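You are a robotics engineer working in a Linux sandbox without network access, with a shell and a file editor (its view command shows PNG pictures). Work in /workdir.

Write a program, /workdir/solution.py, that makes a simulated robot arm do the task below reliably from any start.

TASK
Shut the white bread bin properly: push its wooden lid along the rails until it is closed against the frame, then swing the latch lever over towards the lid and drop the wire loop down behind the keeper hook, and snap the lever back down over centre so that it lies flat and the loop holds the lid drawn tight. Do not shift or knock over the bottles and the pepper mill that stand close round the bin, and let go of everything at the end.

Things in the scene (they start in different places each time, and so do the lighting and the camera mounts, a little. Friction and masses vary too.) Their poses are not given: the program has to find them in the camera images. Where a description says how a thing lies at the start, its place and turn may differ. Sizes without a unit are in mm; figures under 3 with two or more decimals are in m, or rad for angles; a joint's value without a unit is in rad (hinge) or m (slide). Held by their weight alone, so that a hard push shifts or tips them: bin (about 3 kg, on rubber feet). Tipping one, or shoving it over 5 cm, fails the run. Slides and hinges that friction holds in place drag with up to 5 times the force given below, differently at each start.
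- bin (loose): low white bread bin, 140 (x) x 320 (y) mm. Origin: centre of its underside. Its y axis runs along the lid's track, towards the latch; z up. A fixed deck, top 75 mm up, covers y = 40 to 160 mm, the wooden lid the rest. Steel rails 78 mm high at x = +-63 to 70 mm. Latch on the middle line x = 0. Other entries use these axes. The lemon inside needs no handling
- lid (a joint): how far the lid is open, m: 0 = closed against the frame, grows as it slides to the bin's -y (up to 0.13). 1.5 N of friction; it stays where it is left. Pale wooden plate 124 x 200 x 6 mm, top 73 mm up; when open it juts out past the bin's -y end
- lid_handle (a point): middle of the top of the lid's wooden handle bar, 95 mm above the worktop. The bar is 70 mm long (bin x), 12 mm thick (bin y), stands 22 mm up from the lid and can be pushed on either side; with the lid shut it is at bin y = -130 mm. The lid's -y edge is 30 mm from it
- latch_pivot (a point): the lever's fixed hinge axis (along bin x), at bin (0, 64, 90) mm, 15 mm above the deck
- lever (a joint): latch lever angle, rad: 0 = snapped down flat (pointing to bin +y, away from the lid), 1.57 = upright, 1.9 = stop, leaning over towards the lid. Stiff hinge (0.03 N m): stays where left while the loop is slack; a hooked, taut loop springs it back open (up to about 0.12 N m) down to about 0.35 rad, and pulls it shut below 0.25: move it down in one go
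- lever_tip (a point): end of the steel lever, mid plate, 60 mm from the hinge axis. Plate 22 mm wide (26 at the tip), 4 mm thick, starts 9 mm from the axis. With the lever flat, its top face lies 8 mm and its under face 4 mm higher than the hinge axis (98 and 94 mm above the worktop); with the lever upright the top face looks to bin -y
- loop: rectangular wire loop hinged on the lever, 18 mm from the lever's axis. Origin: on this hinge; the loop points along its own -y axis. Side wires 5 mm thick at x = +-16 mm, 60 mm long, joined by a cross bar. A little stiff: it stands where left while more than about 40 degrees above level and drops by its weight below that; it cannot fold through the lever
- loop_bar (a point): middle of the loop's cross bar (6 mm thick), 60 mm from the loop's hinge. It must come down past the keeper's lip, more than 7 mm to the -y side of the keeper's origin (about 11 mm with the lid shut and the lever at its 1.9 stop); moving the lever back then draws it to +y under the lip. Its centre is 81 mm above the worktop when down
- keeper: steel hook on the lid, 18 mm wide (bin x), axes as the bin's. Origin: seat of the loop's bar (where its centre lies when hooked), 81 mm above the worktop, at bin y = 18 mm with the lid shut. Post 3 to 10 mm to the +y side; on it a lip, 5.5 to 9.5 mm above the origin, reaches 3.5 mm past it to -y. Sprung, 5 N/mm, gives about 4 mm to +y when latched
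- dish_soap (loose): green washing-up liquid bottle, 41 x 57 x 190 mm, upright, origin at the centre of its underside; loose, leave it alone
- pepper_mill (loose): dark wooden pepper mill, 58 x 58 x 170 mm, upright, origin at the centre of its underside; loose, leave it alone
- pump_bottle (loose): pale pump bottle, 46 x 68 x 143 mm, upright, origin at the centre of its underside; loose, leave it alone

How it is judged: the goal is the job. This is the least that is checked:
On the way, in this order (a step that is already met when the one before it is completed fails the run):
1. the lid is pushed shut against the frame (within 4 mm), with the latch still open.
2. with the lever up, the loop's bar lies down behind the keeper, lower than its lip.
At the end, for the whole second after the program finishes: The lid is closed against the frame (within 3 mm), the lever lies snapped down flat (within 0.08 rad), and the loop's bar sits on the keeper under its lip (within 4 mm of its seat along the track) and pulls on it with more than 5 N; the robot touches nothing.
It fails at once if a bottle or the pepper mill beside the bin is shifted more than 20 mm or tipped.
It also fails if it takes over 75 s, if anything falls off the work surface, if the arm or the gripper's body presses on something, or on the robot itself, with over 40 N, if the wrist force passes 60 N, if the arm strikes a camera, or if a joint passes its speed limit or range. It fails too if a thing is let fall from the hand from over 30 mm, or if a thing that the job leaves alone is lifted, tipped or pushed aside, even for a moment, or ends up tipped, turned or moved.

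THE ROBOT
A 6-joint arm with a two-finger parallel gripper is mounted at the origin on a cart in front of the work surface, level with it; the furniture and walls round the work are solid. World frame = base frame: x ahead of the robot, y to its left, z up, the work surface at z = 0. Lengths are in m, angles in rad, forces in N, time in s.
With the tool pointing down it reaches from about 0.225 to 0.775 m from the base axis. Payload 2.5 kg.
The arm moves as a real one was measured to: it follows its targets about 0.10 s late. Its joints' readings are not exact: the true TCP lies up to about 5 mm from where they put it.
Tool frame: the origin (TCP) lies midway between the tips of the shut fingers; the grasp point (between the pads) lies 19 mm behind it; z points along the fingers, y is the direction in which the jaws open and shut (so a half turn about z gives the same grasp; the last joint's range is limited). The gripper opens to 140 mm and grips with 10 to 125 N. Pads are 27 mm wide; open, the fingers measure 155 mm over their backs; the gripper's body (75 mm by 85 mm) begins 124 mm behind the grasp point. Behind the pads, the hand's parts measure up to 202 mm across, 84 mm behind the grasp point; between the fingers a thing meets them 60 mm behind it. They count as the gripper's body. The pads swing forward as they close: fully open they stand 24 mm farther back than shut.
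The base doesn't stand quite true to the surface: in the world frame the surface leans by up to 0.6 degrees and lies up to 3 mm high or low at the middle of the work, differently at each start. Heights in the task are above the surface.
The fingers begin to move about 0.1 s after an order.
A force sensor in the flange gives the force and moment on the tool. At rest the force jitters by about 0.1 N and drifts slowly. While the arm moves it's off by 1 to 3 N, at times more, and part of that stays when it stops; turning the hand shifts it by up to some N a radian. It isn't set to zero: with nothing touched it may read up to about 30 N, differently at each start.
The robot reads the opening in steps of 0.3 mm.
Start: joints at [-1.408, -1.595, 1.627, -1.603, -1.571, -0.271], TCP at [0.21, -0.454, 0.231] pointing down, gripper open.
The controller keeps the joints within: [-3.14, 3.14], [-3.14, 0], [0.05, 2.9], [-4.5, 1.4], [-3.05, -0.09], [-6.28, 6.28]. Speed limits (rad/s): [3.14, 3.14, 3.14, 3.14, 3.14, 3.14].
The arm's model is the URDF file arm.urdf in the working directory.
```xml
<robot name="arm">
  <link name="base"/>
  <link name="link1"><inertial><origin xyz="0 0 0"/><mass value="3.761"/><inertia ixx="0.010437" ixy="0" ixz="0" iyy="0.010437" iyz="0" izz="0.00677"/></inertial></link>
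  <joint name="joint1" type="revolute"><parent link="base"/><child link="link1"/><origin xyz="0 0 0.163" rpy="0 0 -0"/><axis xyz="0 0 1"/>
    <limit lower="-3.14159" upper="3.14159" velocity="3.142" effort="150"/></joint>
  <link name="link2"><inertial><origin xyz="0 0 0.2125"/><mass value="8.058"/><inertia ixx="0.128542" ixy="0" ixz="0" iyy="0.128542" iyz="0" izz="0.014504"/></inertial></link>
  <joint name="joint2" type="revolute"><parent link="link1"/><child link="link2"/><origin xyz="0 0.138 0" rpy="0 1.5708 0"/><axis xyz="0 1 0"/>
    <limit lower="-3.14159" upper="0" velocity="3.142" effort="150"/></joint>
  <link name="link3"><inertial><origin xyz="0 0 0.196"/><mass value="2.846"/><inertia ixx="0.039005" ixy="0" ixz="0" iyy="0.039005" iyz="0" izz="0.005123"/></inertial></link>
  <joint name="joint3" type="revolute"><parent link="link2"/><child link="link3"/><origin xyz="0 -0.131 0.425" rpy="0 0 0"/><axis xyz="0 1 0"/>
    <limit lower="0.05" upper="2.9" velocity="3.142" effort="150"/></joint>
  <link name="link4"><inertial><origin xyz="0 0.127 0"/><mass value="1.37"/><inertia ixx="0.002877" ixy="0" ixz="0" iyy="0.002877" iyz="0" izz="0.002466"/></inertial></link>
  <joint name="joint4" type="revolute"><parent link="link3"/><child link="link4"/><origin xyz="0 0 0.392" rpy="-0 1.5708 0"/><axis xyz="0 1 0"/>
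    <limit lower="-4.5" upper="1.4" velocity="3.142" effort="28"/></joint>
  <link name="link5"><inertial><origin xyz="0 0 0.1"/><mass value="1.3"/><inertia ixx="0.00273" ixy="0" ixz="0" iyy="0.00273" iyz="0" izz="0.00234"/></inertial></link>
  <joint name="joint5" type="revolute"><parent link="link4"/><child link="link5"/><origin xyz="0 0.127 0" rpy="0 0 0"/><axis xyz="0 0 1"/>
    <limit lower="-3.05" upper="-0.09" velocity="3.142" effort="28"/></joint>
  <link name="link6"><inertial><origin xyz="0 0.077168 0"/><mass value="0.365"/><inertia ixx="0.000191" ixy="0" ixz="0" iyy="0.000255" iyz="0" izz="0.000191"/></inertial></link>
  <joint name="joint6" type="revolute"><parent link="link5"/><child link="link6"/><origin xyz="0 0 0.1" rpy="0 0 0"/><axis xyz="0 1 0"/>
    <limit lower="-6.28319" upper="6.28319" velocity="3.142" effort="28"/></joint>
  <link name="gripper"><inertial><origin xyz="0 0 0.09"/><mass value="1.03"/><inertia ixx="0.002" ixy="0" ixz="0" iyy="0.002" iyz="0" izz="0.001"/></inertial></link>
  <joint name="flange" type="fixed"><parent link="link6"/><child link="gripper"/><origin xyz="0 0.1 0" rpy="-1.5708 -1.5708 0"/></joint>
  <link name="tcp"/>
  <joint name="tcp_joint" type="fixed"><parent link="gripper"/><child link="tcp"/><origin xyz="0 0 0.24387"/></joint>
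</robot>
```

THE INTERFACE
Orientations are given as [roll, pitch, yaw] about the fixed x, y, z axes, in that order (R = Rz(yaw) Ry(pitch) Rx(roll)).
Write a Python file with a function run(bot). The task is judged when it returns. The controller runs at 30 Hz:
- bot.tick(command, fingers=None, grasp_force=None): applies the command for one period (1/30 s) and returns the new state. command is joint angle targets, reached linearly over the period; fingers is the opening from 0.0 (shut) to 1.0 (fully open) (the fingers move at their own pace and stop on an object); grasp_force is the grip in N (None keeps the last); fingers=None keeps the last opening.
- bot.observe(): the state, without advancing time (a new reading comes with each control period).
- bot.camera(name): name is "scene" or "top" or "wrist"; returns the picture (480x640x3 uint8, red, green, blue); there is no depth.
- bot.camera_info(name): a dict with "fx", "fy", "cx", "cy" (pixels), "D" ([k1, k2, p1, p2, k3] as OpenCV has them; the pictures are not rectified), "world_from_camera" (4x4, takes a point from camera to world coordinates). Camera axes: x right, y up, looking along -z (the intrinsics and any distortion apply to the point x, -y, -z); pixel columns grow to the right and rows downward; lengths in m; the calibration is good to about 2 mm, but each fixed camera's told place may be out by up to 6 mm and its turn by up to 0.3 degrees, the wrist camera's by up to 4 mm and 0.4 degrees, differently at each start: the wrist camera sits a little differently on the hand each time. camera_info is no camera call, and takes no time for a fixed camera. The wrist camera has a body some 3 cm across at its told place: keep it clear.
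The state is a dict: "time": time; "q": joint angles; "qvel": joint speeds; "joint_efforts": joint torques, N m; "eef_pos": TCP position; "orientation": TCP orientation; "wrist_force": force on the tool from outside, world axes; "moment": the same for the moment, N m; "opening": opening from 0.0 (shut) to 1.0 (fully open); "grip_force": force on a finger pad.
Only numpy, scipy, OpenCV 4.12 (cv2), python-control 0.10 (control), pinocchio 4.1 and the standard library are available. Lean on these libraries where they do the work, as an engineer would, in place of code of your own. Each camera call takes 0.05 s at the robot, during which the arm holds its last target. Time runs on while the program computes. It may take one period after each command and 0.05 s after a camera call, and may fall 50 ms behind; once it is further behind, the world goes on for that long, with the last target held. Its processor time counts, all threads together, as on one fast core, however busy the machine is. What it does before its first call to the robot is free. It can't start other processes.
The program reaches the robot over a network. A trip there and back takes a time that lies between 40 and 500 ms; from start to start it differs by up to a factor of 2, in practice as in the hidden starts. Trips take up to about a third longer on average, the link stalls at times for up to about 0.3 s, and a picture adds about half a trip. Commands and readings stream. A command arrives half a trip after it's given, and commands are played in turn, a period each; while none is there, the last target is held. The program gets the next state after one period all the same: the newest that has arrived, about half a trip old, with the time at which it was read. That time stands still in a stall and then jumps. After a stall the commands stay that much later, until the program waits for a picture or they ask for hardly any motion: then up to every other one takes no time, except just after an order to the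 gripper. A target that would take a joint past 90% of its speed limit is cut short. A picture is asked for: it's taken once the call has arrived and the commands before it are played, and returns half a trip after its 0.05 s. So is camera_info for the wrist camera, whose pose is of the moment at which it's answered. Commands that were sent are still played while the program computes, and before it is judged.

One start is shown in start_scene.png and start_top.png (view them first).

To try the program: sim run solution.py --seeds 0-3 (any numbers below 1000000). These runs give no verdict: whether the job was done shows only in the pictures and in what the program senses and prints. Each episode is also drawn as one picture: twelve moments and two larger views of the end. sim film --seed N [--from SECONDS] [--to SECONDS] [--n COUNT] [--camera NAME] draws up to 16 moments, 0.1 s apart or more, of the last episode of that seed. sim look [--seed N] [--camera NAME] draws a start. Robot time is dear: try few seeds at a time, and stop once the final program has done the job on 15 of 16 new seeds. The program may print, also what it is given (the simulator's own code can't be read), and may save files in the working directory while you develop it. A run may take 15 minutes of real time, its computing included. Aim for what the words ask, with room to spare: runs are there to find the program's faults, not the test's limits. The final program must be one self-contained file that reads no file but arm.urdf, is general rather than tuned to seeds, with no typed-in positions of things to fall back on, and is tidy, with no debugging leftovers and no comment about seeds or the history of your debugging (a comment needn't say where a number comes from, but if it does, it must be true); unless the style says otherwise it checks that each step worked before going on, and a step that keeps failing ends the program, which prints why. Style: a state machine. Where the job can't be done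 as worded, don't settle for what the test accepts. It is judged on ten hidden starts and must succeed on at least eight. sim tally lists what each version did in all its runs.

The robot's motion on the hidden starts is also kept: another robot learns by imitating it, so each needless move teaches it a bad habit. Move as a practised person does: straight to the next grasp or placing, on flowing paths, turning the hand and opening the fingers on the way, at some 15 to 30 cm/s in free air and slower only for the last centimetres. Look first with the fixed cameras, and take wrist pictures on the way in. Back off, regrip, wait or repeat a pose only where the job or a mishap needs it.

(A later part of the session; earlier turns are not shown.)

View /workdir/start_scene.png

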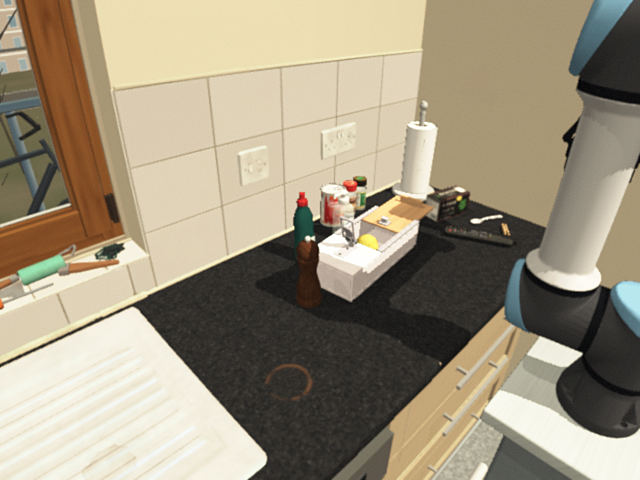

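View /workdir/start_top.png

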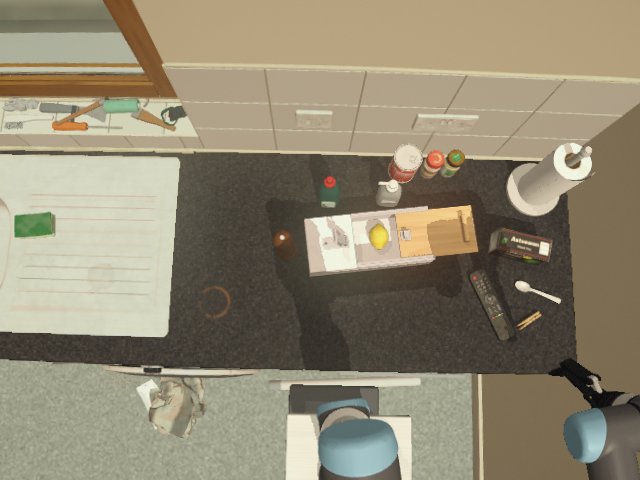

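```bash
cd /workdir; cat > solution.py <<'E'
"""Shut the bread bin and fasten its over-centre latch, using the shut fingers as one finger.

The hand points down throughout, its jaws across the bin and its camera on the lid's side. It pushes
the lid home by the handle, swings the lever over, tips the loop down behind the keeper in the same
stroke, and pushes the lever back down flat.

Points in the bin's frame are in mm; world points are in m.
"""
from enum import Enum, auto

import cv2
import numpy as np
import pinocchio as pin
from scipy.interpolate import BPoly
from scipy.ndimage import gaussian_filter1d
from scipy.optimize import least_squares
from scipy.spatial.transform import Rotation

cv2.setNumThreads(1)

DT = 1 / 30
MM = 1e-3

# The bin and its latch.
HANDLE_FACE_Y = -136.0      # the face that is pushed, with the lid shut
PIVOT_Y, PIVOT_Z = 64.0, 90.0
LEVER_LENGTH, LEVER_TOP, LEVER_UNDER = 60.0, 8.0, 4.0
LEVER_STOP = 1.9
LEVER_LOWEST = 0.6          # the lowest open lever that the finger can get under
LOOP_HINGE = (18.0, -2.5)   # along the lever, and towards its top face
LOOP_LENGTH, BAR_RADIUS = 60.0, 3.0
SEAT_Y, SEAT_Z = 18.0, 81.0

# The shut fingers: half their size along and across the bin.
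FINGER_Y, FINGER_X = 13.5, 6.7

PUSH_Z = 83.0               # fingertip height between the lid's top and the handle's
CLEAR_Z = 192.0             # fingertip height that clears the upright loop
LATCH_VIEW = (0.0, 135.0, CLEAR_Z)

FREE_SPEED, PUSH_SPEED, LATCH_SPEED, CREEP_SPEED = 0.27, 0.12, 0.08, 0.007
ACCELERATION = 0.8
FORCE_LIMIT = 14.0          # N: more than any part of the job needs
LID_TOLERANCE = 2.5
ATTEMPTS = 3
TIME_LIMIT = 62.0           # s: no step is begun later than this


class Failure(Exception):
    """The job cannot go on."""


class Blocked(Exception):
    """A move met more force than it should."""


def transform(rotation, position):
    T = np.eye(4)
    T[:3, :3], T[:3, 3] = rotation, position
    return T


class Bin:
    """The bin's pose in the world, and how far its lid is open."""

    def __init__(self, origin, yaw, lid):
        self.origin, self.yaw, self.lid = np.array(origin, float), yaw, lid
        self.axes = Rotation.from_euler("z", yaw).as_matrix()

    def world(self, points):
        return np.asarray(points) * MM @ self.axes.T + self.origin

    def local(self, points):
        return (np.asarray(points) - self.origin) @ self.axes / MM

    def hand_rotation(self):
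        return self.axes @ np.array([[0, -1, 0], [-1, 0, 0], [0, 0, -1.0]])


def on_lever(angle, along, up):
    """The point that lies `along` the lever from its axis and `up` towards its top face."""
    c, s = np.cos(angle), np.sin(angle)
    return np.stack([0 * c, PIVOT_Y + along * c - up * s, PIVOT_Z + along * s + up * c], -1)


# ---------------------------------------------------------------- vision

class View:
    """A picture with its camera. `fingertip` is the pixel of the shut fingers' tip, if they are in it."""

    def __init__(self, image, info):
        self.image, self.info = image, info
        self.pose = np.array(info["world_from_camera"], float)
        self.fingertip = None

    def project(self, points):
        seen = (np.asarray(points) - self.pose[:3, 3]) @ self.pose[:3, :3] * [1, -1, -1]
        x, y = seen[..., 0] / seen[..., 2], seen[..., 1] / seen[..., 2]
        k1, k2, p1, p2, k3 = self.info["D"]
        r2 = x * x + y * y
        radial = 1 + r2 * (k1 + r2 * (k2 + r2 * k3))
        u = x * radial + 2 * p1 * x * y + p2 * (r2 + 2 * x * x)
        v = y * radial + p1 * (r2 + 2 * y * y) + 2 * p2 * x * y
        return np.stack([self.info["fx"] * u + self.info["cx"], self.info["fy"] * v + self.info["cy"]], -1)

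    def visible(self, pixels):
        """Whether pixels lie in the picture and clear of the hand's outline."""
        clear = np.all((pixels > 4) & (pixels < np.array(self.image.shape[1::-1]) - 5), -1)
        if self.fingertip is not None:
            across, down = np.moveaxis(pixels - self.fingertip, -1, 0)
            clear &= down < np.interp(across, [-250, -55, -24, -17, 19, 45, 88, 300],
                                      [205, 37, 37, -5, -5, 30, 36, 160])
        return clear


def sample(image, pixels):
    """The image's values at an array of sub-pixel places."""
    grid = pixels.reshape(-1, pixels.shape[-2], 2).astype(np.float32)
    values = cv2.remap(image, grid, None, cv2.INTER_LINEAR, borderMode=cv2.BORDER_REPLICATE)
    return values.reshape(pixels.shape[:-1] + image.shape[2:])


def search_bin(view):
    """Match the bin's plan (bright body, yellow lid, dark surround) over the arm's reach: score and pose."""
    cell, half, crop = 8.0, 90, 35
    centre = np.array([500.0, 0.0, 0.0])
    axis = np.arange(-half, half + 1) * cell
    x, y = np.meshgrid(axis, axis)
    grid = np.stack([x, y, np.full_like(x, 74.0)], -1) + centre
    rgb = sample(cv2.GaussianBlur(view.image, (0, 0), 1.2), view.project(grid * MM)).astype(np.float32)
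    plan = np.dstack([rgb[..., :2].mean(2), 2 * (rgb[..., 0] - rgb[..., 2])])

    x, y = np.meshgrid(np.arange(-12, 13) * cell, np.arange(-40, 24) * cell)
    templates = {}
    for lid in (25.0, 55.0, 85.0, 115.0):
        templates[lid] = np.full(x.shape + (2,), (60, 10), np.float32)
        templates[lid][(abs(x) < 70) & (abs(y) < 160)] = (220, 10)
        templates[lid][(abs(x) < 62) & (abs(y + 60 + lid) < 100)] = (210, 190)

    best_score, best = -1.0, None
    for degrees in range(-90, 91, 5):
        turn = cv2.getRotationMatrix2D((half, half), degrees, 1)
        turned = cv2.warpAffine(plan, turn, plan.shape[:2])[crop:-crop, crop:-crop]
        for lid, template in templates.items():
            _, score, _, (col, row) = cv2.minMaxLoc(cv2.matchTemplate(turned, template, cv2.TM_CCOEFF_NORMED))
            if score > best_score:
                frame = Bin(centre * MM, np.radians(degrees), lid)
                origin = frame.world([axis[crop + col] - x[0, 0], axis[crop + row] - y[0, 0], 0])
                best_score, best = score, Bin(origin, frame.yaw, lid)
    return best_score, best


def bin_outline():
    """Points on the bin's edges: place, outward direction, whether on the lid, whether a colour edge."""
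    edges = [((-66, 160, 75), (66, 160, 75), (0, 1, 0), False, False),
             ((-58, -160, 73), (58, -160, 73), (0, -1, 0), True, False)]
    for s in (-1, 1):
        edges += [((70 * s, 46, 75), (70 * s, 156, 75), (s, 0, 0), False, False),
                  ((70 * s, -155, 78), (70 * s, 35, 78), (s, 0, 0), False, False),
                  ((62 * s, -156, 73), (62 * s, -115, 73), (s, 0, 0), True, False),
                  ((24 * s, 40, 73), (56 * s, 40, 73), (0, 1, 0), True, True)]
    rows = np.array([[*point, *outward, on_lid, by_colour] for a, b, outward, on_lid, by_colour in edges
                     for point in np.linspace(a, b, int(np.linalg.norm(np.subtract(a, b)) / 3))])
    return rows[:, :3], rows[:, 3:6], rows[:, 6].astype(bool), rows[:, 7].astype(int)


def fit_bin(view, guess, reaches, spread):
    """Fit the bin's outline to the picture's edges: the pose, and the share of the outline that fits.

    `reaches` are the search distances (mm) of the successive passes. `spread` is how far the guess may
    be out in x, y, z (mm), yaw (degrees) and lid (mm).
    """
    points, outward, on_lid, channel = bin_outline()
    rgb = cv2.GaussianBlur(view.image.astype(np.float32), (0, 0), 0.7)
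    channels = np.dstack([rgb[..., :2].mean(2), rgb[..., 0] - rgb[..., 2]])
    start = x = np.r_[guess.origin / MM, np.degrees(guess.yaw), guess.lid]
    between_rails = on_lid & (outward[:, 0] != 0) & (points[:, 1] - guess.lid > -164)

    def unpack(x):
        return Bin(x[:3] * MM, np.radians(x[3]), x[4])

    def pixels(x, shift=0.0):
        return view.project(unpack(x).world(points + shift - np.outer(on_lid, [0, x[4], 0])))

    for reach in reaches:
        at = pixels(x)
        along = pixels(x, np.cross(outward, [0, 0, 1])) - at
        normal = along[:, ::-1] * [1, -1] / np.linalg.norm(along, axis=1, keepdims=True)
        pixels_per_mm = np.sum((pixels(x, outward) - at) * normal, 1)
        normal *= np.sign(pixels_per_mm)[:, None]
        span = max(2.5, reach * np.median(abs(pixels_per_mm)))
        steps = np.arange(-span, span + 0.01, 0.25)
        profile = sample(channels, at[:, None] + steps[:, None] * normal[:, None])[np.arange(len(at)), :, channel]
        fall = -4 * gaussian_filter1d(profile, 2, axis=1, order=1, mode="nearest")
        peak = fall.argmax(1)
        found = at + steps[peak, None] * normal
        expected = view.visible(at) & ~between_rails
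        good = expected & view.visible(found) & (fall.max(1) > 6) & (peak > 0) & (peak < len(steps) - 1)

        def residuals(x):
            return np.r_[np.sum((pixels(x) - found) * normal, 1)[good], (x - start) / spread]

        x = least_squares(residuals, x, loss="cauchy", f_scale=max(0.6, span / 8), max_nfev=12).x
    return unpack(x), np.sum(abs(residuals(x)[:-len(x)]) < 1.2) / max(expected.sum(), 20)


def find_fingertip(view, hand):
    """Find the shut fingers, dark against the lid: the tip's pixel, and the camera's offset in the hand."""
    zoom, margin = 4, 16
    outline = np.array([[FINGER_Y, side * FINGER_X, back] for side, back in ((-1, -30), (-1, 0), (1, 0), (1, -30))])
    tip = hand[:3, :3] @ [FINGER_Y * MM, 0, 0] + hand[:3, 3]
    expected = view.project(tip)
    corner = np.round(expected).astype(int) - (20, 6)
    template = np.ones((18 * zoom, 42 * zoom), np.float32)
    polygon = (view.project(outline * MM @ hand[:3, :3].T + hand[:3, 3]) - corner + 0.5) * zoom - 0.5
    cv2.fillPoly(template, [np.round(polygon).astype(np.int32)], 0)

    col, row = corner - margin
    patch = view.image[row:row + 18 + 2 * margin, col:col + 42 + 2 * margin, 1].astype(np.float32)
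    dark = np.percentile(patch, 5)
    patch = np.clip(cv2.resize(patch, None, fx=zoom, fy=zoom, interpolation=cv2.INTER_CUBIC), dark + 15, dark + 75)
    _, score, _, place = cv2.minMaxLoc(cv2.matchTemplate(patch, template, cv2.TM_CCOEFF_NORMED))
    shift = np.array(place) / zoom - margin
    depth = -(tip - view.pose[:3, 3]) @ view.pose[:3, 2]
    offset = view.pose[:3, :3] @ np.array([-shift[0], shift[1], 0]) * depth / view.info["fx"]
    return score, expected + shift, hand[:3, :3].T @ offset


def find_open_latch(view, bin_):
    """How far towards +y the open lever and its loop reach, and the height of the loop's top.

    Each pair of lever and loop angles is scored by the contrast along its outline; of the pairs that
    score nearly as well as the best, the one that reaches farthest counts.
    """
    lever, fold = (a.ravel() for a in np.meshgrid(np.arange(LEVER_LOWEST, LEVER_STOP, 0.02), np.arange(0, 0.5, 0.02)))
    hinge, tip = on_lever(lever, *LOOP_HINGE), on_lever(lever, LEVER_LENGTH, LEVER_TOP - 2)
    bar = hinge + LOOP_LENGTH * np.stack([0 * lever, np.cos(lever + fold), np.sin(lever + fold)], -1)
    across, along = np.array([1.0, 0, 0]), np.array([0, 1.0, 0])
    rows = [([bar + x * across + s * BAR_RADIUS * along for x in np.linspace(-16, 16, 9)], 1, 1.0) for s in (-1, 1)]
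    rows += [([bar + t * (hinge - bar) + s * 18.5 * across for t in np.linspace(0, 0.7, 8)], 0, 0.7) for s in (-1, 1)]
    rows += [([tip + x * across + 1.5 * along for x in np.linspace(-11, 11, 5)], 1, 0.3)]

    shade = cv2.GaussianBlur(np.log(view.image.astype(np.float32).mean(2) + 10), (0, 0), 0.6)
    slope = np.dstack([cv2.Sobel(shade, cv2.CV_32F, 1, 0) / 8, cv2.Sobel(shade, cv2.CV_32F, 0, 1) / 8])
    score = 0
    for points, direction, weight in rows:
        slopes = sample(slope, view.project(bin_.world(np.stack(points, 1))))
        contrast = np.maximum(abs(slopes[..., direction]) - 0.5 * abs(slopes[..., 1 - direction]), 0)
        score = score + weight * np.mean(contrast / (contrast + 0.04), 1)
    reach = np.maximum(bar[:, 1] + BAR_RADIUS, tip[:, 1] + 2)
    choice = np.argmax(np.where(score > 0.9 * score.max(), reach, -np.inf))
    if DEBUG is not None: DEBUG.update(lever=lever,fold=fold,score=score,rows=rows,choice=choice,reach=reach)
    return reach[choice], bar[choice, 2] + BAR_RADIUS
DEBUG=None

def find_lowered_bar(view, bin_):
    """The y of the loop's bar where it lies on the lid, or None: steel on wood, wider than the keeper."""
    step = 0.25
    x, y = np.meshgrid(np.arange(-24, 24, step), np.arange(-20, 30, step))
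    pixels = view.project(bin_.world(np.stack([x, y, np.full_like(x, SEAT_Z)], -1)))
    rgb = sample(view.image, pixels).astype(np.float32)
    warmth = (rgb[..., 0] - rgb[..., 2]) / (rgb[..., 0] + rgb[..., 2] + 1)
    wood = np.percentile(warmth[y < -5], 10)
    keeper = np.median(warmth[(abs(x) < 10) & (abs(y - 12) < 3)])
    steel = (warmth < (wood + keeper) / 2) & view.visible(pixels)
    wide = np.count_nonzero(steel, axis=1) * step > 31
    if DEBUG is not None: DEBUG.update(rgb=rgb,steel=steel,wood=wood,keeper=keeper)
    if wood - keeper < 0.03 or not wide.any():
        return None
    return y[wide.argmax(), 0] + BAR_RADIUS


# ---------------------------------------------------------------- motion

def curve(*controls):
    """Points along a Bezier curve, without its first."""
    return BPoly(np.array(controls, float)[:, None], [0, 1])(np.linspace(0, 1, 41)[1:])


def timed_path(points, speeds, end_speed):
    """Positions, one per period, along a polyline with rounded corners and a speed limit for each leg."""
    knots = np.r_[0, np.cumsum(np.linalg.norm(np.diff(points, axis=0), axis=1))]
    if knots[-1] < 0.1 * MM:
        return points[-1:]
    s = np.linspace(0, knots[-1], max(8, int(knots[-1] / (0.25 * MM))))
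    line = np.stack([np.interp(s, knots, c) for c in points.T], 1)
    width = min(2 * MM / s[1], (len(s) - 2) / 4)
    pad = int(4 * width + 1)
    line = np.pad(line, ((pad, pad), (0, 0)), "reflect", reflect_type="odd")
    line = gaussian_filter1d(line, width, axis=0)[pad:-pad]

    steps = np.diff(line, axis=0)
    ds = np.linalg.norm(steps, axis=1) + 1e-9
    bend = np.linalg.norm(np.diff(steps / ds[:, None], axis=0), axis=1) / ds[1:] + 1e-9
    limit = np.minimum(speeds[np.searchsorted(knots, s[1:-1]) - 1], np.sqrt(ACCELERATION / bend))
    v2 = np.r_[0, limit, end_speed] ** 2
    gain = 2 * ACCELERATION * np.r_[0, np.cumsum(ds)]
    v2 = np.minimum.accumulate(v2 - gain) + gain
    v2 = np.minimum.accumulate((v2 + gain)[::-1])[::-1] - gain
    v = np.sqrt(np.maximum(v2, 0))
    t = np.r_[0, np.cumsum(2 * ds / (v[1:] + v[:-1]))]
    ticks = np.linspace(0, t[-1], int(np.ceil(t[-1] / DT)) + 1)[1:]
    return np.stack([np.interp(ticks, t, c) for c in line.T], 1)


class Arm:
    """Cartesian moves of the hand, with the fingers shut and an eye on the wrist force."""

    def __init__(self, bot):
        self.bot = bot
        self.model = pin.buildModelFromUrdf("arm.urdf")
        self.data = self.model.createData()
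        self.tcp = self.model.getFrameId("tcp")
        self.state = bot.observe()
        self.q = np.array(self.state["q"], float)
        self.pose = self.forward(self.q)
        self.trail = [self.position]
        self.forces = [np.array(self.state["wrist_force"])]
        self.zero_force()

    @property
    def position(self):
        return self.pose[:3, 3]

    def forward(self, q):
        pin.framesForwardKinematics(self.model, self.data, np.asarray(q, float))
        return self.data.oMf[self.tcp].homogeneous.copy()

    def inverse(self, pose):
        q = self.q
        for _ in range(20):
            now = self.forward(q)
            error = np.r_[pose[:3, 3] - now[:3, 3], pin.log3(pose[:3, :3] @ now[:3, :3].T)]
            if np.linalg.norm(error) < 1e-6:
                if np.all((q > self.model.lowerPositionLimit) & (q < self.model.upperPositionLimit)):
                    return q
                break
            jacobian = pin.computeFrameJacobian(self.model, self.data, q, self.tcp, pin.LOCAL_WORLD_ALIGNED)
            q = q + np.linalg.solve(jacobian, error)
        raise Failure("a pose on the way is out of the arm's reach")

    def zero_force(self):
        self.bias = np.mean(self.forces[-3:], axis=0)

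    def force(self, count=2):
        return np.mean(self.forces[-count:], axis=0) - self.bias

    def step(self, position, rotation=None):
        self.pose = transform(self.pose[:3, :3] if rotation is None else rotation, position)
        self.q = self.inverse(self.pose)
        self.state = self.bot.tick(self.q, fingers=0.0)
        self.trail.append(self.position)
        self.forces.append(np.array(self.state["wrist_force"]))

    def move(self, legs, rotation=None, end_speed=0.0, force_limit=FORCE_LIMIT):
        """Follow legs of (world points, speed) in one flowing move, turning the hand on the way."""
        legs = [(np.reshape(points, (-1, 3)), speed) for points, speed in legs]
        path = timed_path(np.vstack([self.position] + [points for points, _ in legs]),
                          np.concatenate([np.full(len(points), speed) for points, speed in legs]), end_speed)
        start = self.pose[:3, :3]
        turn = pin.log3((start if rotation is None else rotation) @ start.T)
        for position, u in zip(path, np.linspace(0, 1, len(path) + 1)[1:]):
            self.step(position, pin.exp3(turn * u * u * (3 - 2 * u)) @ start)
            if np.linalg.norm(self.force()) > force_limit:
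                raise Blocked(f"the hand met {np.linalg.norm(self.force()):.0f} N on its way")

    def creep(self, direction, distance, force):
        """Go on slowly until `force` resists: where that was, or None if it did not come within `distance`.

        The target is kept close to the measured position, so that a stall of the link cannot store up a push.
        """
        start = self.position
        for _ in range(int(2 * distance / (CREEP_SPEED * DT))):
            measured = np.array(self.state["eef_pos"])
            if -self.force() @ direction > force:
                return measured
            if (self.position - start) @ direction > distance:
                break
            leading = (self.position - measured) @ direction > 3 * MM
            self.step(self.position + (0 if leading else CREEP_SPEED * DT) * direction)
        return None

    def settle(self):
        for _ in range(30):
            self.step(self.position)
            if np.linalg.norm(self.state["eef_pos"] - self.position) < 1.2 * MM:
                return

    def back_off(self):
        """Go back along the way just come, to a little short of where the hand really is."""
        trail = np.array(self.trail[::-1])
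        reached = np.linalg.norm(trail[:20] - self.state["eef_pos"], axis=1).argmin()
        gone = np.cumsum(np.linalg.norm(np.diff(trail[reached:], axis=0), axis=1))
        self.move([(trail[1:reached + np.searchsorted(gone, 8 * MM) + 2], PUSH_SPEED)], force_limit=np.inf)
        self.settle()


# ---------------------------------------------------------------- the job

class State(Enum):
    FIND_BIN = auto()
    VIEW_LID = auto()
    PUSH_LID = auto()
    VIEW_LATCH = auto()
    HOOK_LOOP = auto()
    CLOSE_LEVER = auto()
    CHECK_LATCHED = auto()
    DONE = auto()


def lever_lift_path():
    """Fingertip path that swings an open lever up to its stop from any angle; y falls all the way.

    It starts steeply, as a low loop or lever pushed level would wedge against the finger. Then the
    finger's side carries the lever's end to upright, and its lower edge leans the lever over.
    """
    start = on_lever(LEVER_LOWEST, 0, 0) + [0, 78, 0]
    foot = [0, start[1] - 10, start[2]]
    rising = on_lever(np.linspace(0.85, np.pi / 2, 14), LEVER_LENGTH, LEVER_UNDER) - [0, 0, 12]
    leaning = on_lever(np.linspace(np.pi / 2, LEVER_STOP, 6)[1:], LEVER_LENGTH - 12, LEVER_UNDER)
    return np.vstack([start, foot, rising, leaning]) + [0, FINGER_Y, 0]


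class Job:
    def __init__(self, bot):
        self.bot = bot
        self.arm = Arm(bot)
        self.bin = None
        self.fingertip = None
        self.camera_offset = np.zeros(3)
        self.latch_reach = self.latch_top = None
        self.setbacks = dict.fromkeys(State, 0)
        self.state = State.FIND_BIN

    def run(self):
        steps = {State.FIND_BIN: self.find_bin, State.VIEW_LID: self.view_lid, State.PUSH_LID: self.push_lid,
                 State.VIEW_LATCH: self.view_latch, State.HOOK_LOOP: self.hook_loop,
                 State.CLOSE_LEVER: self.close_lever, State.CHECK_LATCHED: self.check_latched}
        after_block = {State.PUSH_LID: State.VIEW_LID, State.HOOK_LOOP: State.VIEW_LATCH,
                       State.CLOSE_LEVER: State.VIEW_LATCH}
        while self.state is not State.DONE:
            if self.arm.state["time"] > TIME_LIMIT:
                raise Failure("out of time")
            try:
                self.state = steps[self.state]()
            except Blocked as block:
                self.arm.back_off()
                self.state = self.retry(after_block.get(self.state, self.state), block)

    def report(self, text):
        print(f"{self.arm.state['time']:5.1f} s {self.state.name}: {text}")

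    def retry(self, state, reason):
        """Note that the present step failed and go on with `state`, unless it has failed too often."""
        self.setbacks[self.state] += 1
        if self.setbacks[self.state] >= ATTEMPTS:
            raise Failure(f"failed {ATTEMPTS} times; last, {reason}")
        self.report(f"{reason}; going back to {state.name}")
        return state

    def here(self):
        return self.bin.local(self.arm.position)

    def move(self, *legs, **options):
        self.arm.move([(self.bin.world(points), speed) for points, speed in legs], **options)

    def way_over(self, goal):
        """Points from here to a goal at or above the clear height, rising before they cross the latch."""
        here = self.here()
        if here[2] > CLEAR_Z - 5:
            return [goal]
        if here[1] < -100:
            lift = here + [0, -8, 16]
            rise = np.array([0, lift[1] + 0.2 * (goal[1] - lift[1]), goal[2]])
            return np.vstack([here + [0, -4, 1], lift, curve(lift, lift + [0, 0, 45], rise, rise, goal)])
        top = [here[0], here[1], goal[2]]
        return curve(here, top, top, top, goal)

    def wrist_view(self):
        self.arm.settle()
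        view = View(self.bot.camera("wrist"), self.bot.camera_info("wrist"))
        view.pose[:3, 3] += self.arm.pose[:3, :3] @ self.camera_offset
        view.fingertip = self.fingertip
        return view

    def find_bin(self):
        view = View(self.bot.camera("top"), self.bot.camera_info("top"))
        score, guess = search_bin(view)
        self.bin, share = fit_bin(view, guess, (25, 12, 6), (30, 30, 0.05, 10, 50))
        if score < 0.55 or share < 0.55:
            return self.retry(State.FIND_BIN, "the overhead camera does not show the bin")
        self.report(f"bin at ({self.bin.origin[0]:.3f}, {self.bin.origin[1]:.3f}) m, "
                    f"turned {self.bin.yaw:.2f} rad, lid open {self.bin.lid:.0f} mm")
        return State.VIEW_LID

    def view_lid(self):
        """Stop above the handle, where the lid is behind the fingertip, and place the lid against the hand."""
        goal = [0, HANDLE_FACE_Y - self.bin.lid - 22, CLEAR_Z]
        self.move((self.way_over(goal), FREE_SPEED), rotation=self.bin.hand_rotation(), force_limit=30)
        view = self.wrist_view()
        if self.arm.state["opening"] > 0.02:
            return self.retry(State.VIEW_LID, "the fingers are not shut")
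        if self.fingertip is None:
            hand = self.arm.forward(self.bot.observe()["q"])
            score, fingertip, offset = find_fingertip(view, hand)
            if score > 0.8:
                self.camera_offset, self.fingertip = offset, fingertip
                view.pose[:3, 3] += hand[:3, :3] @ offset
            view.fingertip = fingertip
        fitted, share = fit_bin(view, self.bin, (20, 8, 3), (15, 15, 1.5, 0.5, 0.1))
        if share < 0.5:
            return self.retry(State.VIEW_LID, "the wrist camera does not show the lid's end")
        self.bin = fitted
        if self.fingertip is None:
            return self.retry(State.VIEW_LID, "the fingertip does not show against the lid")
        return State.PUSH_LID

    def push_lid(self):
        """Come down behind the handle and push until the frame stops the lid."""
        shut = HANDLE_FACE_Y - FINGER_Y
        touch = shut - self.bin.lid
        behind = [0, touch - 9, PUSH_Z]
        self.arm.zero_force()
        self.move(([0, touch - 9, PUSH_Z + 25], FREE_SPEED),
                  (curve([0, touch - 9, PUSH_Z + 25], behind, behind, [0, touch - 2, PUSH_Z]), PUSH_SPEED),
                  ([0, min(touch + 3, shut - 3.5), PUSH_Z], 0.04),
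                  ([0, shut - 3, PUSH_Z], PUSH_SPEED), end_speed=CREEP_SPEED, force_limit=18)
        forward = self.bin.axes[:, 1]
        drag = -np.median((np.array(self.arm.forces[-10:]) - self.arm.bias) @ forward)
        stop = self.arm.creep(forward, 16 * MM, np.clip(drag + 3, 5, 11.5))
        if stop is None:
            return self.retry(State.VIEW_LID, "the lid did not meet the frame")
        self.report(f"lid dragged {drag:.1f} N and stopped {self.bin.local(stop)[1] - shut:+.1f} mm from the place seen")
        self.bin.lid = 0.0
        return State.VIEW_LATCH

    def view_latch(self):
        """From above the latch: check that the lid is shut, and see how the lever and the loop stand."""
        self.move((self.way_over(LATCH_VIEW), FREE_SPEED), force_limit=25)
        view = self.wrist_view()
        fitted, share = fit_bin(view, self.bin, (14, 7, 3), (15, 15, 8, 2, 10))
        if share < 0.55:
            return self.retry(State.VIEW_LATCH, "the wrist camera does not show the deck")
        self.bin = fitted
        if fitted.lid > LID_TOLERANCE:
            return self.retry(State.VIEW_LID, f"the lid is still {fitted.lid:.1f} mm open")
        self.latch_reach, self.latch_top = find_open_latch(view, fitted)
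        self.report(f"lid gap {fitted.lid:.1f} mm; the open latch reaches y = {self.latch_reach:.0f} mm")
        return State.HOOK_LOOP

    def hook_loop(self):
        """In one stroke: lean the lever over, ride over its end and tip the loop down behind the keeper."""
        lift = lever_lift_path()
        mistrust = any(self.setbacks[s] for s in (State.HOOK_LOOP, State.CLOSE_LEVER, State.CHECK_LATCHED))
        y = lift[0, 1] if mistrust else min(self.latch_reach + FINGER_Y + 9, lift[0, 1])
        entry = np.array([0, y, np.interp(-y, -lift[:, 1], lift[:, 2])])
        above = [0, max(y, (y + LATCH_VIEW[1]) / 2), min(self.latch_top + 15, CLEAR_Z)]
        over = on_lever(LEVER_STOP, LEVER_LENGTH, LEVER_UNDER)[2] + 8
        self.arm.zero_force()
        self.move((curve(self.here(), above, above, [0, y, above[2] - 20], entry), 0.18),
                  (lift[lift[:, 1] < y - 1], LATCH_SPEED),
                  ([[0, lift[-1, 1], over], [0, 24, over], [0, 6, over - 17], [0, 16, over - 18]], LATCH_SPEED),
                  rotation=self.bin.hand_rotation())
        view = self.wrist_view()
        seen, _ = fit_bin(view, self.bin, (5, 3), (3, 3, 1, 1, 0.1))
        bar = find_lowered_bar(view, seen)
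        if bar is None or not 0 < bar < SEAT_Y - 7:
            return self.retry(State.VIEW_LATCH, "the loop's bar is not down behind the keeper")
        self.report(f"the loop's bar is down, {SEAT_Y - bar:.1f} mm behind the keeper's seat")
        return State.CLOSE_LEVER

    def close_lever(self):
        """Carry the lever back and down along its arc in one go, and press it on to its stop."""
        radius = LEVER_LENGTH - 10
        by_end = on_lever(np.array([1.9, 1.8, 1.7]), LEVER_LENGTH, LEVER_TOP) - [0, 0, 10]
        by_face = on_lever(np.linspace(np.pi / 2, 0.08, 24), radius, LEVER_TOP)
        self.arm.zero_force()
        self.move((np.vstack([by_end, by_face]) - [0, FINGER_Y, 0], LATCH_SPEED), end_speed=CREEP_SPEED)
        stop = self.arm.creep(np.array([0, 0, -1.0]), 12 * MM, 6.0)
        if stop is None:
            return self.retry(State.VIEW_LATCH, "the finger did not find the lever under it")
        height = self.bin.local(stop)[2] - PIVOT_Z - LEVER_TOP
        if height > 7:
            return self.retry(State.VIEW_LATCH, f"the lever stopped {height:.0f} mm short of flat")
        self.report(f"lever pressed on to its stop, {height:+.1f} mm from the height seen")
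        return State.CHECK_LATCHED

    def check_latched(self):
        """Lift clear and see that the bar sits on the keeper and the lid is shut."""
        here = self.here()
        self.move((curve(here, here + [0, 0, 40], [0, 125, 170]), 0.2), force_limit=np.inf)
        view = self.wrist_view()
        seen, share = fit_bin(view, self.bin, (6, 3), (5, 5, 2, 1, 10))
        bar = find_lowered_bar(view, seen)
        if share < 0.5 or bar is None or not SEAT_Y + 1 < bar < SEAT_Y + 8 or seen.lid > LID_TOLERANCE:
            self.setbacks[self.state] += 1
            if self.setbacks[self.state] >= ATTEMPTS:
                raise Failure("the lever is down, but the picture does not show the lid held by the loop")
            return State.CHECK_LATCHED
        self.report(f"lid gap {seen.lid:.1f} mm; the bar has drawn the keeper {bar - SEAT_Y:.1f} mm")
        return State.DONE


def run(bot):
    job = Job(bot)
    try:
        job.run()
        job.report("the bin is shut and latched")
    except Failure as failure:
        job.report(f"giving up: {failure}")
        if job.bin is not None and job.here()[2] < CLEAR_Z - 30:
            job.move((job.here() + [0, 0, 60], PUSH_SPEED), force_limit=np.inf)
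E
cat > t3.py <<'E'
import solution as S, pickle,glob,time,sys
from solution import *
np.set_printoptions(precision=2,suppress=True)
S.DEBUG=D={}
ims=[];ims2=[]
for fn in sorted(glob.glob('d/p2_*')):
    o=pickle.load(open(fn,'rb'));b=Bin(*o['b0']);sh=o['shots'];print(fn)
    def V(k,off=None,tip=None):
        v=View(sh[k][1],sh[k][2]);s=sh[k][3];H=transform(Rotation.from_euler('xyz',s['orientation']).as_matrix(),s['eef_pos'])
        if off is not None: v.pose[:3,3]+=H[:3,:3]@off;v.fingertip=tip
        return v,H
    sc,tip,off=find_fingertip(*V(2));print(' tip',sc,tip,off*1e3,[find_fingertip(*V(k))[:2] for k in (0,3)])
    v,_=V(0,off,tip);f,q=fit_bin(v,b,(20,8,3),(15,15,1.5,.5,.1));print(' lid',q,f.origin[2]*1e3,'touch',f.local(o['marks']['lid'])[1]+149.5)
    f.lid=0;v,_=V(1,off,tip);g,q=fit_bin(v,f,(14,7,3),(15,15,8,2,10));print(' latch',q,f.local(g.origin),g.lid,'touch',g.local(o['marks']['lid'])[1]+149.5,g.local(o['marks']['press'])[2]-98)
    t=time.process_time();r=find_open_latch(v,g);t=time.process_time()-t;k=D['score'].argmax();print(' open',r,D['lever'][k],D['fold'][k],D['reach'][k],D['score'][k],t)
    K=4;I=cv2.resize(v.image[...,::-1],None,fx=K,fy=K,interpolation=cv2.INTER_CUBIC)
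    for pts,_,_ in D['rows']:
        for p in v.project(g.world(np.stack(pts,1)[k])): cv2.circle(I,tuple(int(a) for a in (p+.5)*K),1,(0,0,255),-1)
    ims.append(I[130*K:260*K,295*K:375*K]);col=[]
    for j in (2,3):
        v,_=V(j,off,tip);h,q=fit_bin(v,g,*(((5,3),(3,3,1,1,.1)) if j==2 else ((6,3),(5,5,2,1,10))));print(' bar',q,g.local(h.origin),h.lid,find_lowered_bar(v,h),D['wood'],D['keeper'])
        col.append(cv2.resize(np.hstack([D['rgb'][...,::-1],np.dstack([D['steel']*255.]*3)]).astype(np.uint8),(320,166)))
    ims[-1]=np.vstack([ims[-1]]+col)
cv2.imwrite('m.png',np.hstack(ims))
E
python3 t3.py
```

View /workdir/m.png

```text
d/p2_10.pkl
 tip 0.9527986645698547 [344.89 250.36] [3.95 2.9  0.85] [(0.962894856929779, array([344.89, 250.85])), (0.9623264670372009, array([344.89, 250.86]))]
 lid 1.0 3.627827938640089 touch 1.9228593268740894
 latch 1.0 [ 6.84  3.38 -0.37] 0.3844781656252357 touch -1.4300456481863932 0.5643073119360054
 open (np.float64(82.14923075279702), np.float64(168.51340129310296)) 1.3600000000000008 0.28 72.68713233887323 2.2016892 0.012912299999999988
 bar 0.9947089947089947 [-2.55 -0.49  0.09] 0.38497374922805977 6.75 0.2536946 0.0975
 bar 1.0 [-0.37 -0.23 -0.11] 0.4470578622697484 21.0 0.33427763 0.2266289
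d/p2_11.pkl
 tip 0.9284489750862122 [349.63 248.11] [ 2.52 -0.17  0.54] [(0.6612291932106018, array([351.13, 252.63])), (0.9504079818725586, array([349.63, 248.88]))]
 lid 1.0 1.1377178136535673 touch 3.231439336632974
 latch 1.0 [ 7.11  4.89 -0.24] 0.4571818708798149 touch -1.6852941562978856 -0.9371700797614864
 open (np.float64(108.88160498094487), np.float64(157.3825291617611)) 1.0000000000000004 0.1 106.04488625318086 1.6266322 0.011695538999999977
 bar 0.9947089947089947 [-1.81 -0.55 -0.21] 0.45777303747986836 5.5 0.2904762 0.051282052
 bar 1.0 [-0.15 -0.19 -0.34] 0.6490695349714523 21.25 0.19764706 0.15085158
d/p2_12.pkl
 tip 0.9336032271385193 [351.62 243.87] [-0.16 -1.45 -0.03] [(0.8015868067741394, array([351.13, 244.35])), (0.9659229516983032, array([351.38, 244.12]))]
 lid 1.0 -0.46549269176981817 touch 2.425187552220592
 latch 1.0 [3.4  3.82 2.92] 0.9107270693440854 touch -1.3959882877681764 1.5559754626711708
 open (np.float64(77.45481741618194), np.float64(168.67064819125937)) 1.3800000000000008 0.34 71.48732869563585 2.5401442 0.010814937000000135
 bar 1.0 [-1.   -0.54 -0.95] 0.9112489761479082 6.75 0.19285715 0.056650247
 bar 1.0 [-0.09 -0.37 -0.21] 0.7843330774032851 None 0.15777262 0.19520548
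d/p2_13.pkl
 tip 0.9409022927284241 [351.89 250.37] [ 3.94 -1.62  0.85] [(0.7361316084861755, array([351.64, 249.61])), (0.9607146382331848, array([351.64, 250.61]))]
 lid 1.0 9.058587137405116 touch 1.851202303503669
 latch 1.0 [ 4.84  2.55 -1.1 ] 0.2775188383093275 touch -0.67403548988446 -2.044178714935768
 open (np.float64(115.9896443035359), np.float64(152.20418486497334)) 0.64 0.42 112.2630371569549 1.9356422 0.011689027999999935
 bar 0.9682539682539683 [-1.88 -0.28  0.18] 0.2777211959302189 6.25 0.1372093 0.038732395
 bar 1.0 [-0.21 -0.18 -0.25] 0.284098917021938 21.5 0.15724815 0.124675326
d/p2_14.pkl
 tip 0.9253000020980835 [348.13 249.12] [3.16 0.8  0.68] [(0.8978196382522583, array([348.4 , 250.37])), (0.9636577367782593, array([348.38, 249.86]))]
 lid 1.0 4.067473923604311 touch 0.484323398169181
 latch 1.0 [6.83 2.03 1.65] 0.6978328283877717 touch -1.5562079490667884 0.8363097945003659
 open (np.float64(116.68900005783485), np.float64(150.93006771335467)) 0.62 0.42 113.47561555523558 2.224185 0.01139873800000002
 bar 0.9894179894179894 [-1.7   0.32 -0.95] 0.6974011027242408 5.75 0.25185186 0.047904193
 bar 1.0 [-0.11 -0.26 -0.07] 0.7244684401808479 21.0 0.32365146 0.15289256
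d/p2_9.pkl
 tip 0.94562166929245 [350.87 252.1 ] [ 5.05 -0.98  1.09] [(0.9535952210426331, array([351.13, 253.36])), (0.970093846321106, array([351.13, 253.12]))]
 lid 0.98 6.6980289769744035 touch 1.306169541362891
 latch 1.0 [ 5.29  2.64 -0.51] 1.1179274243060484 touch -1.3295017930689141 0.26317080011881444
 open (np.float64(87.86852312516599), np.float64(167.2268479486451)) 1.2000000000000006 0.2 86.05056586951261 1.6320375 0.011101447000000153
 bar 0.9947089947089947 [-1.85  0.64 -0.83] 1.1174490857555008 5.25 0.28235295 0.024291499
 bar 1.0 [-0.25 -0.13 -0.29] 1.117043673182949 21.0 0.21980676 0.08979592
```

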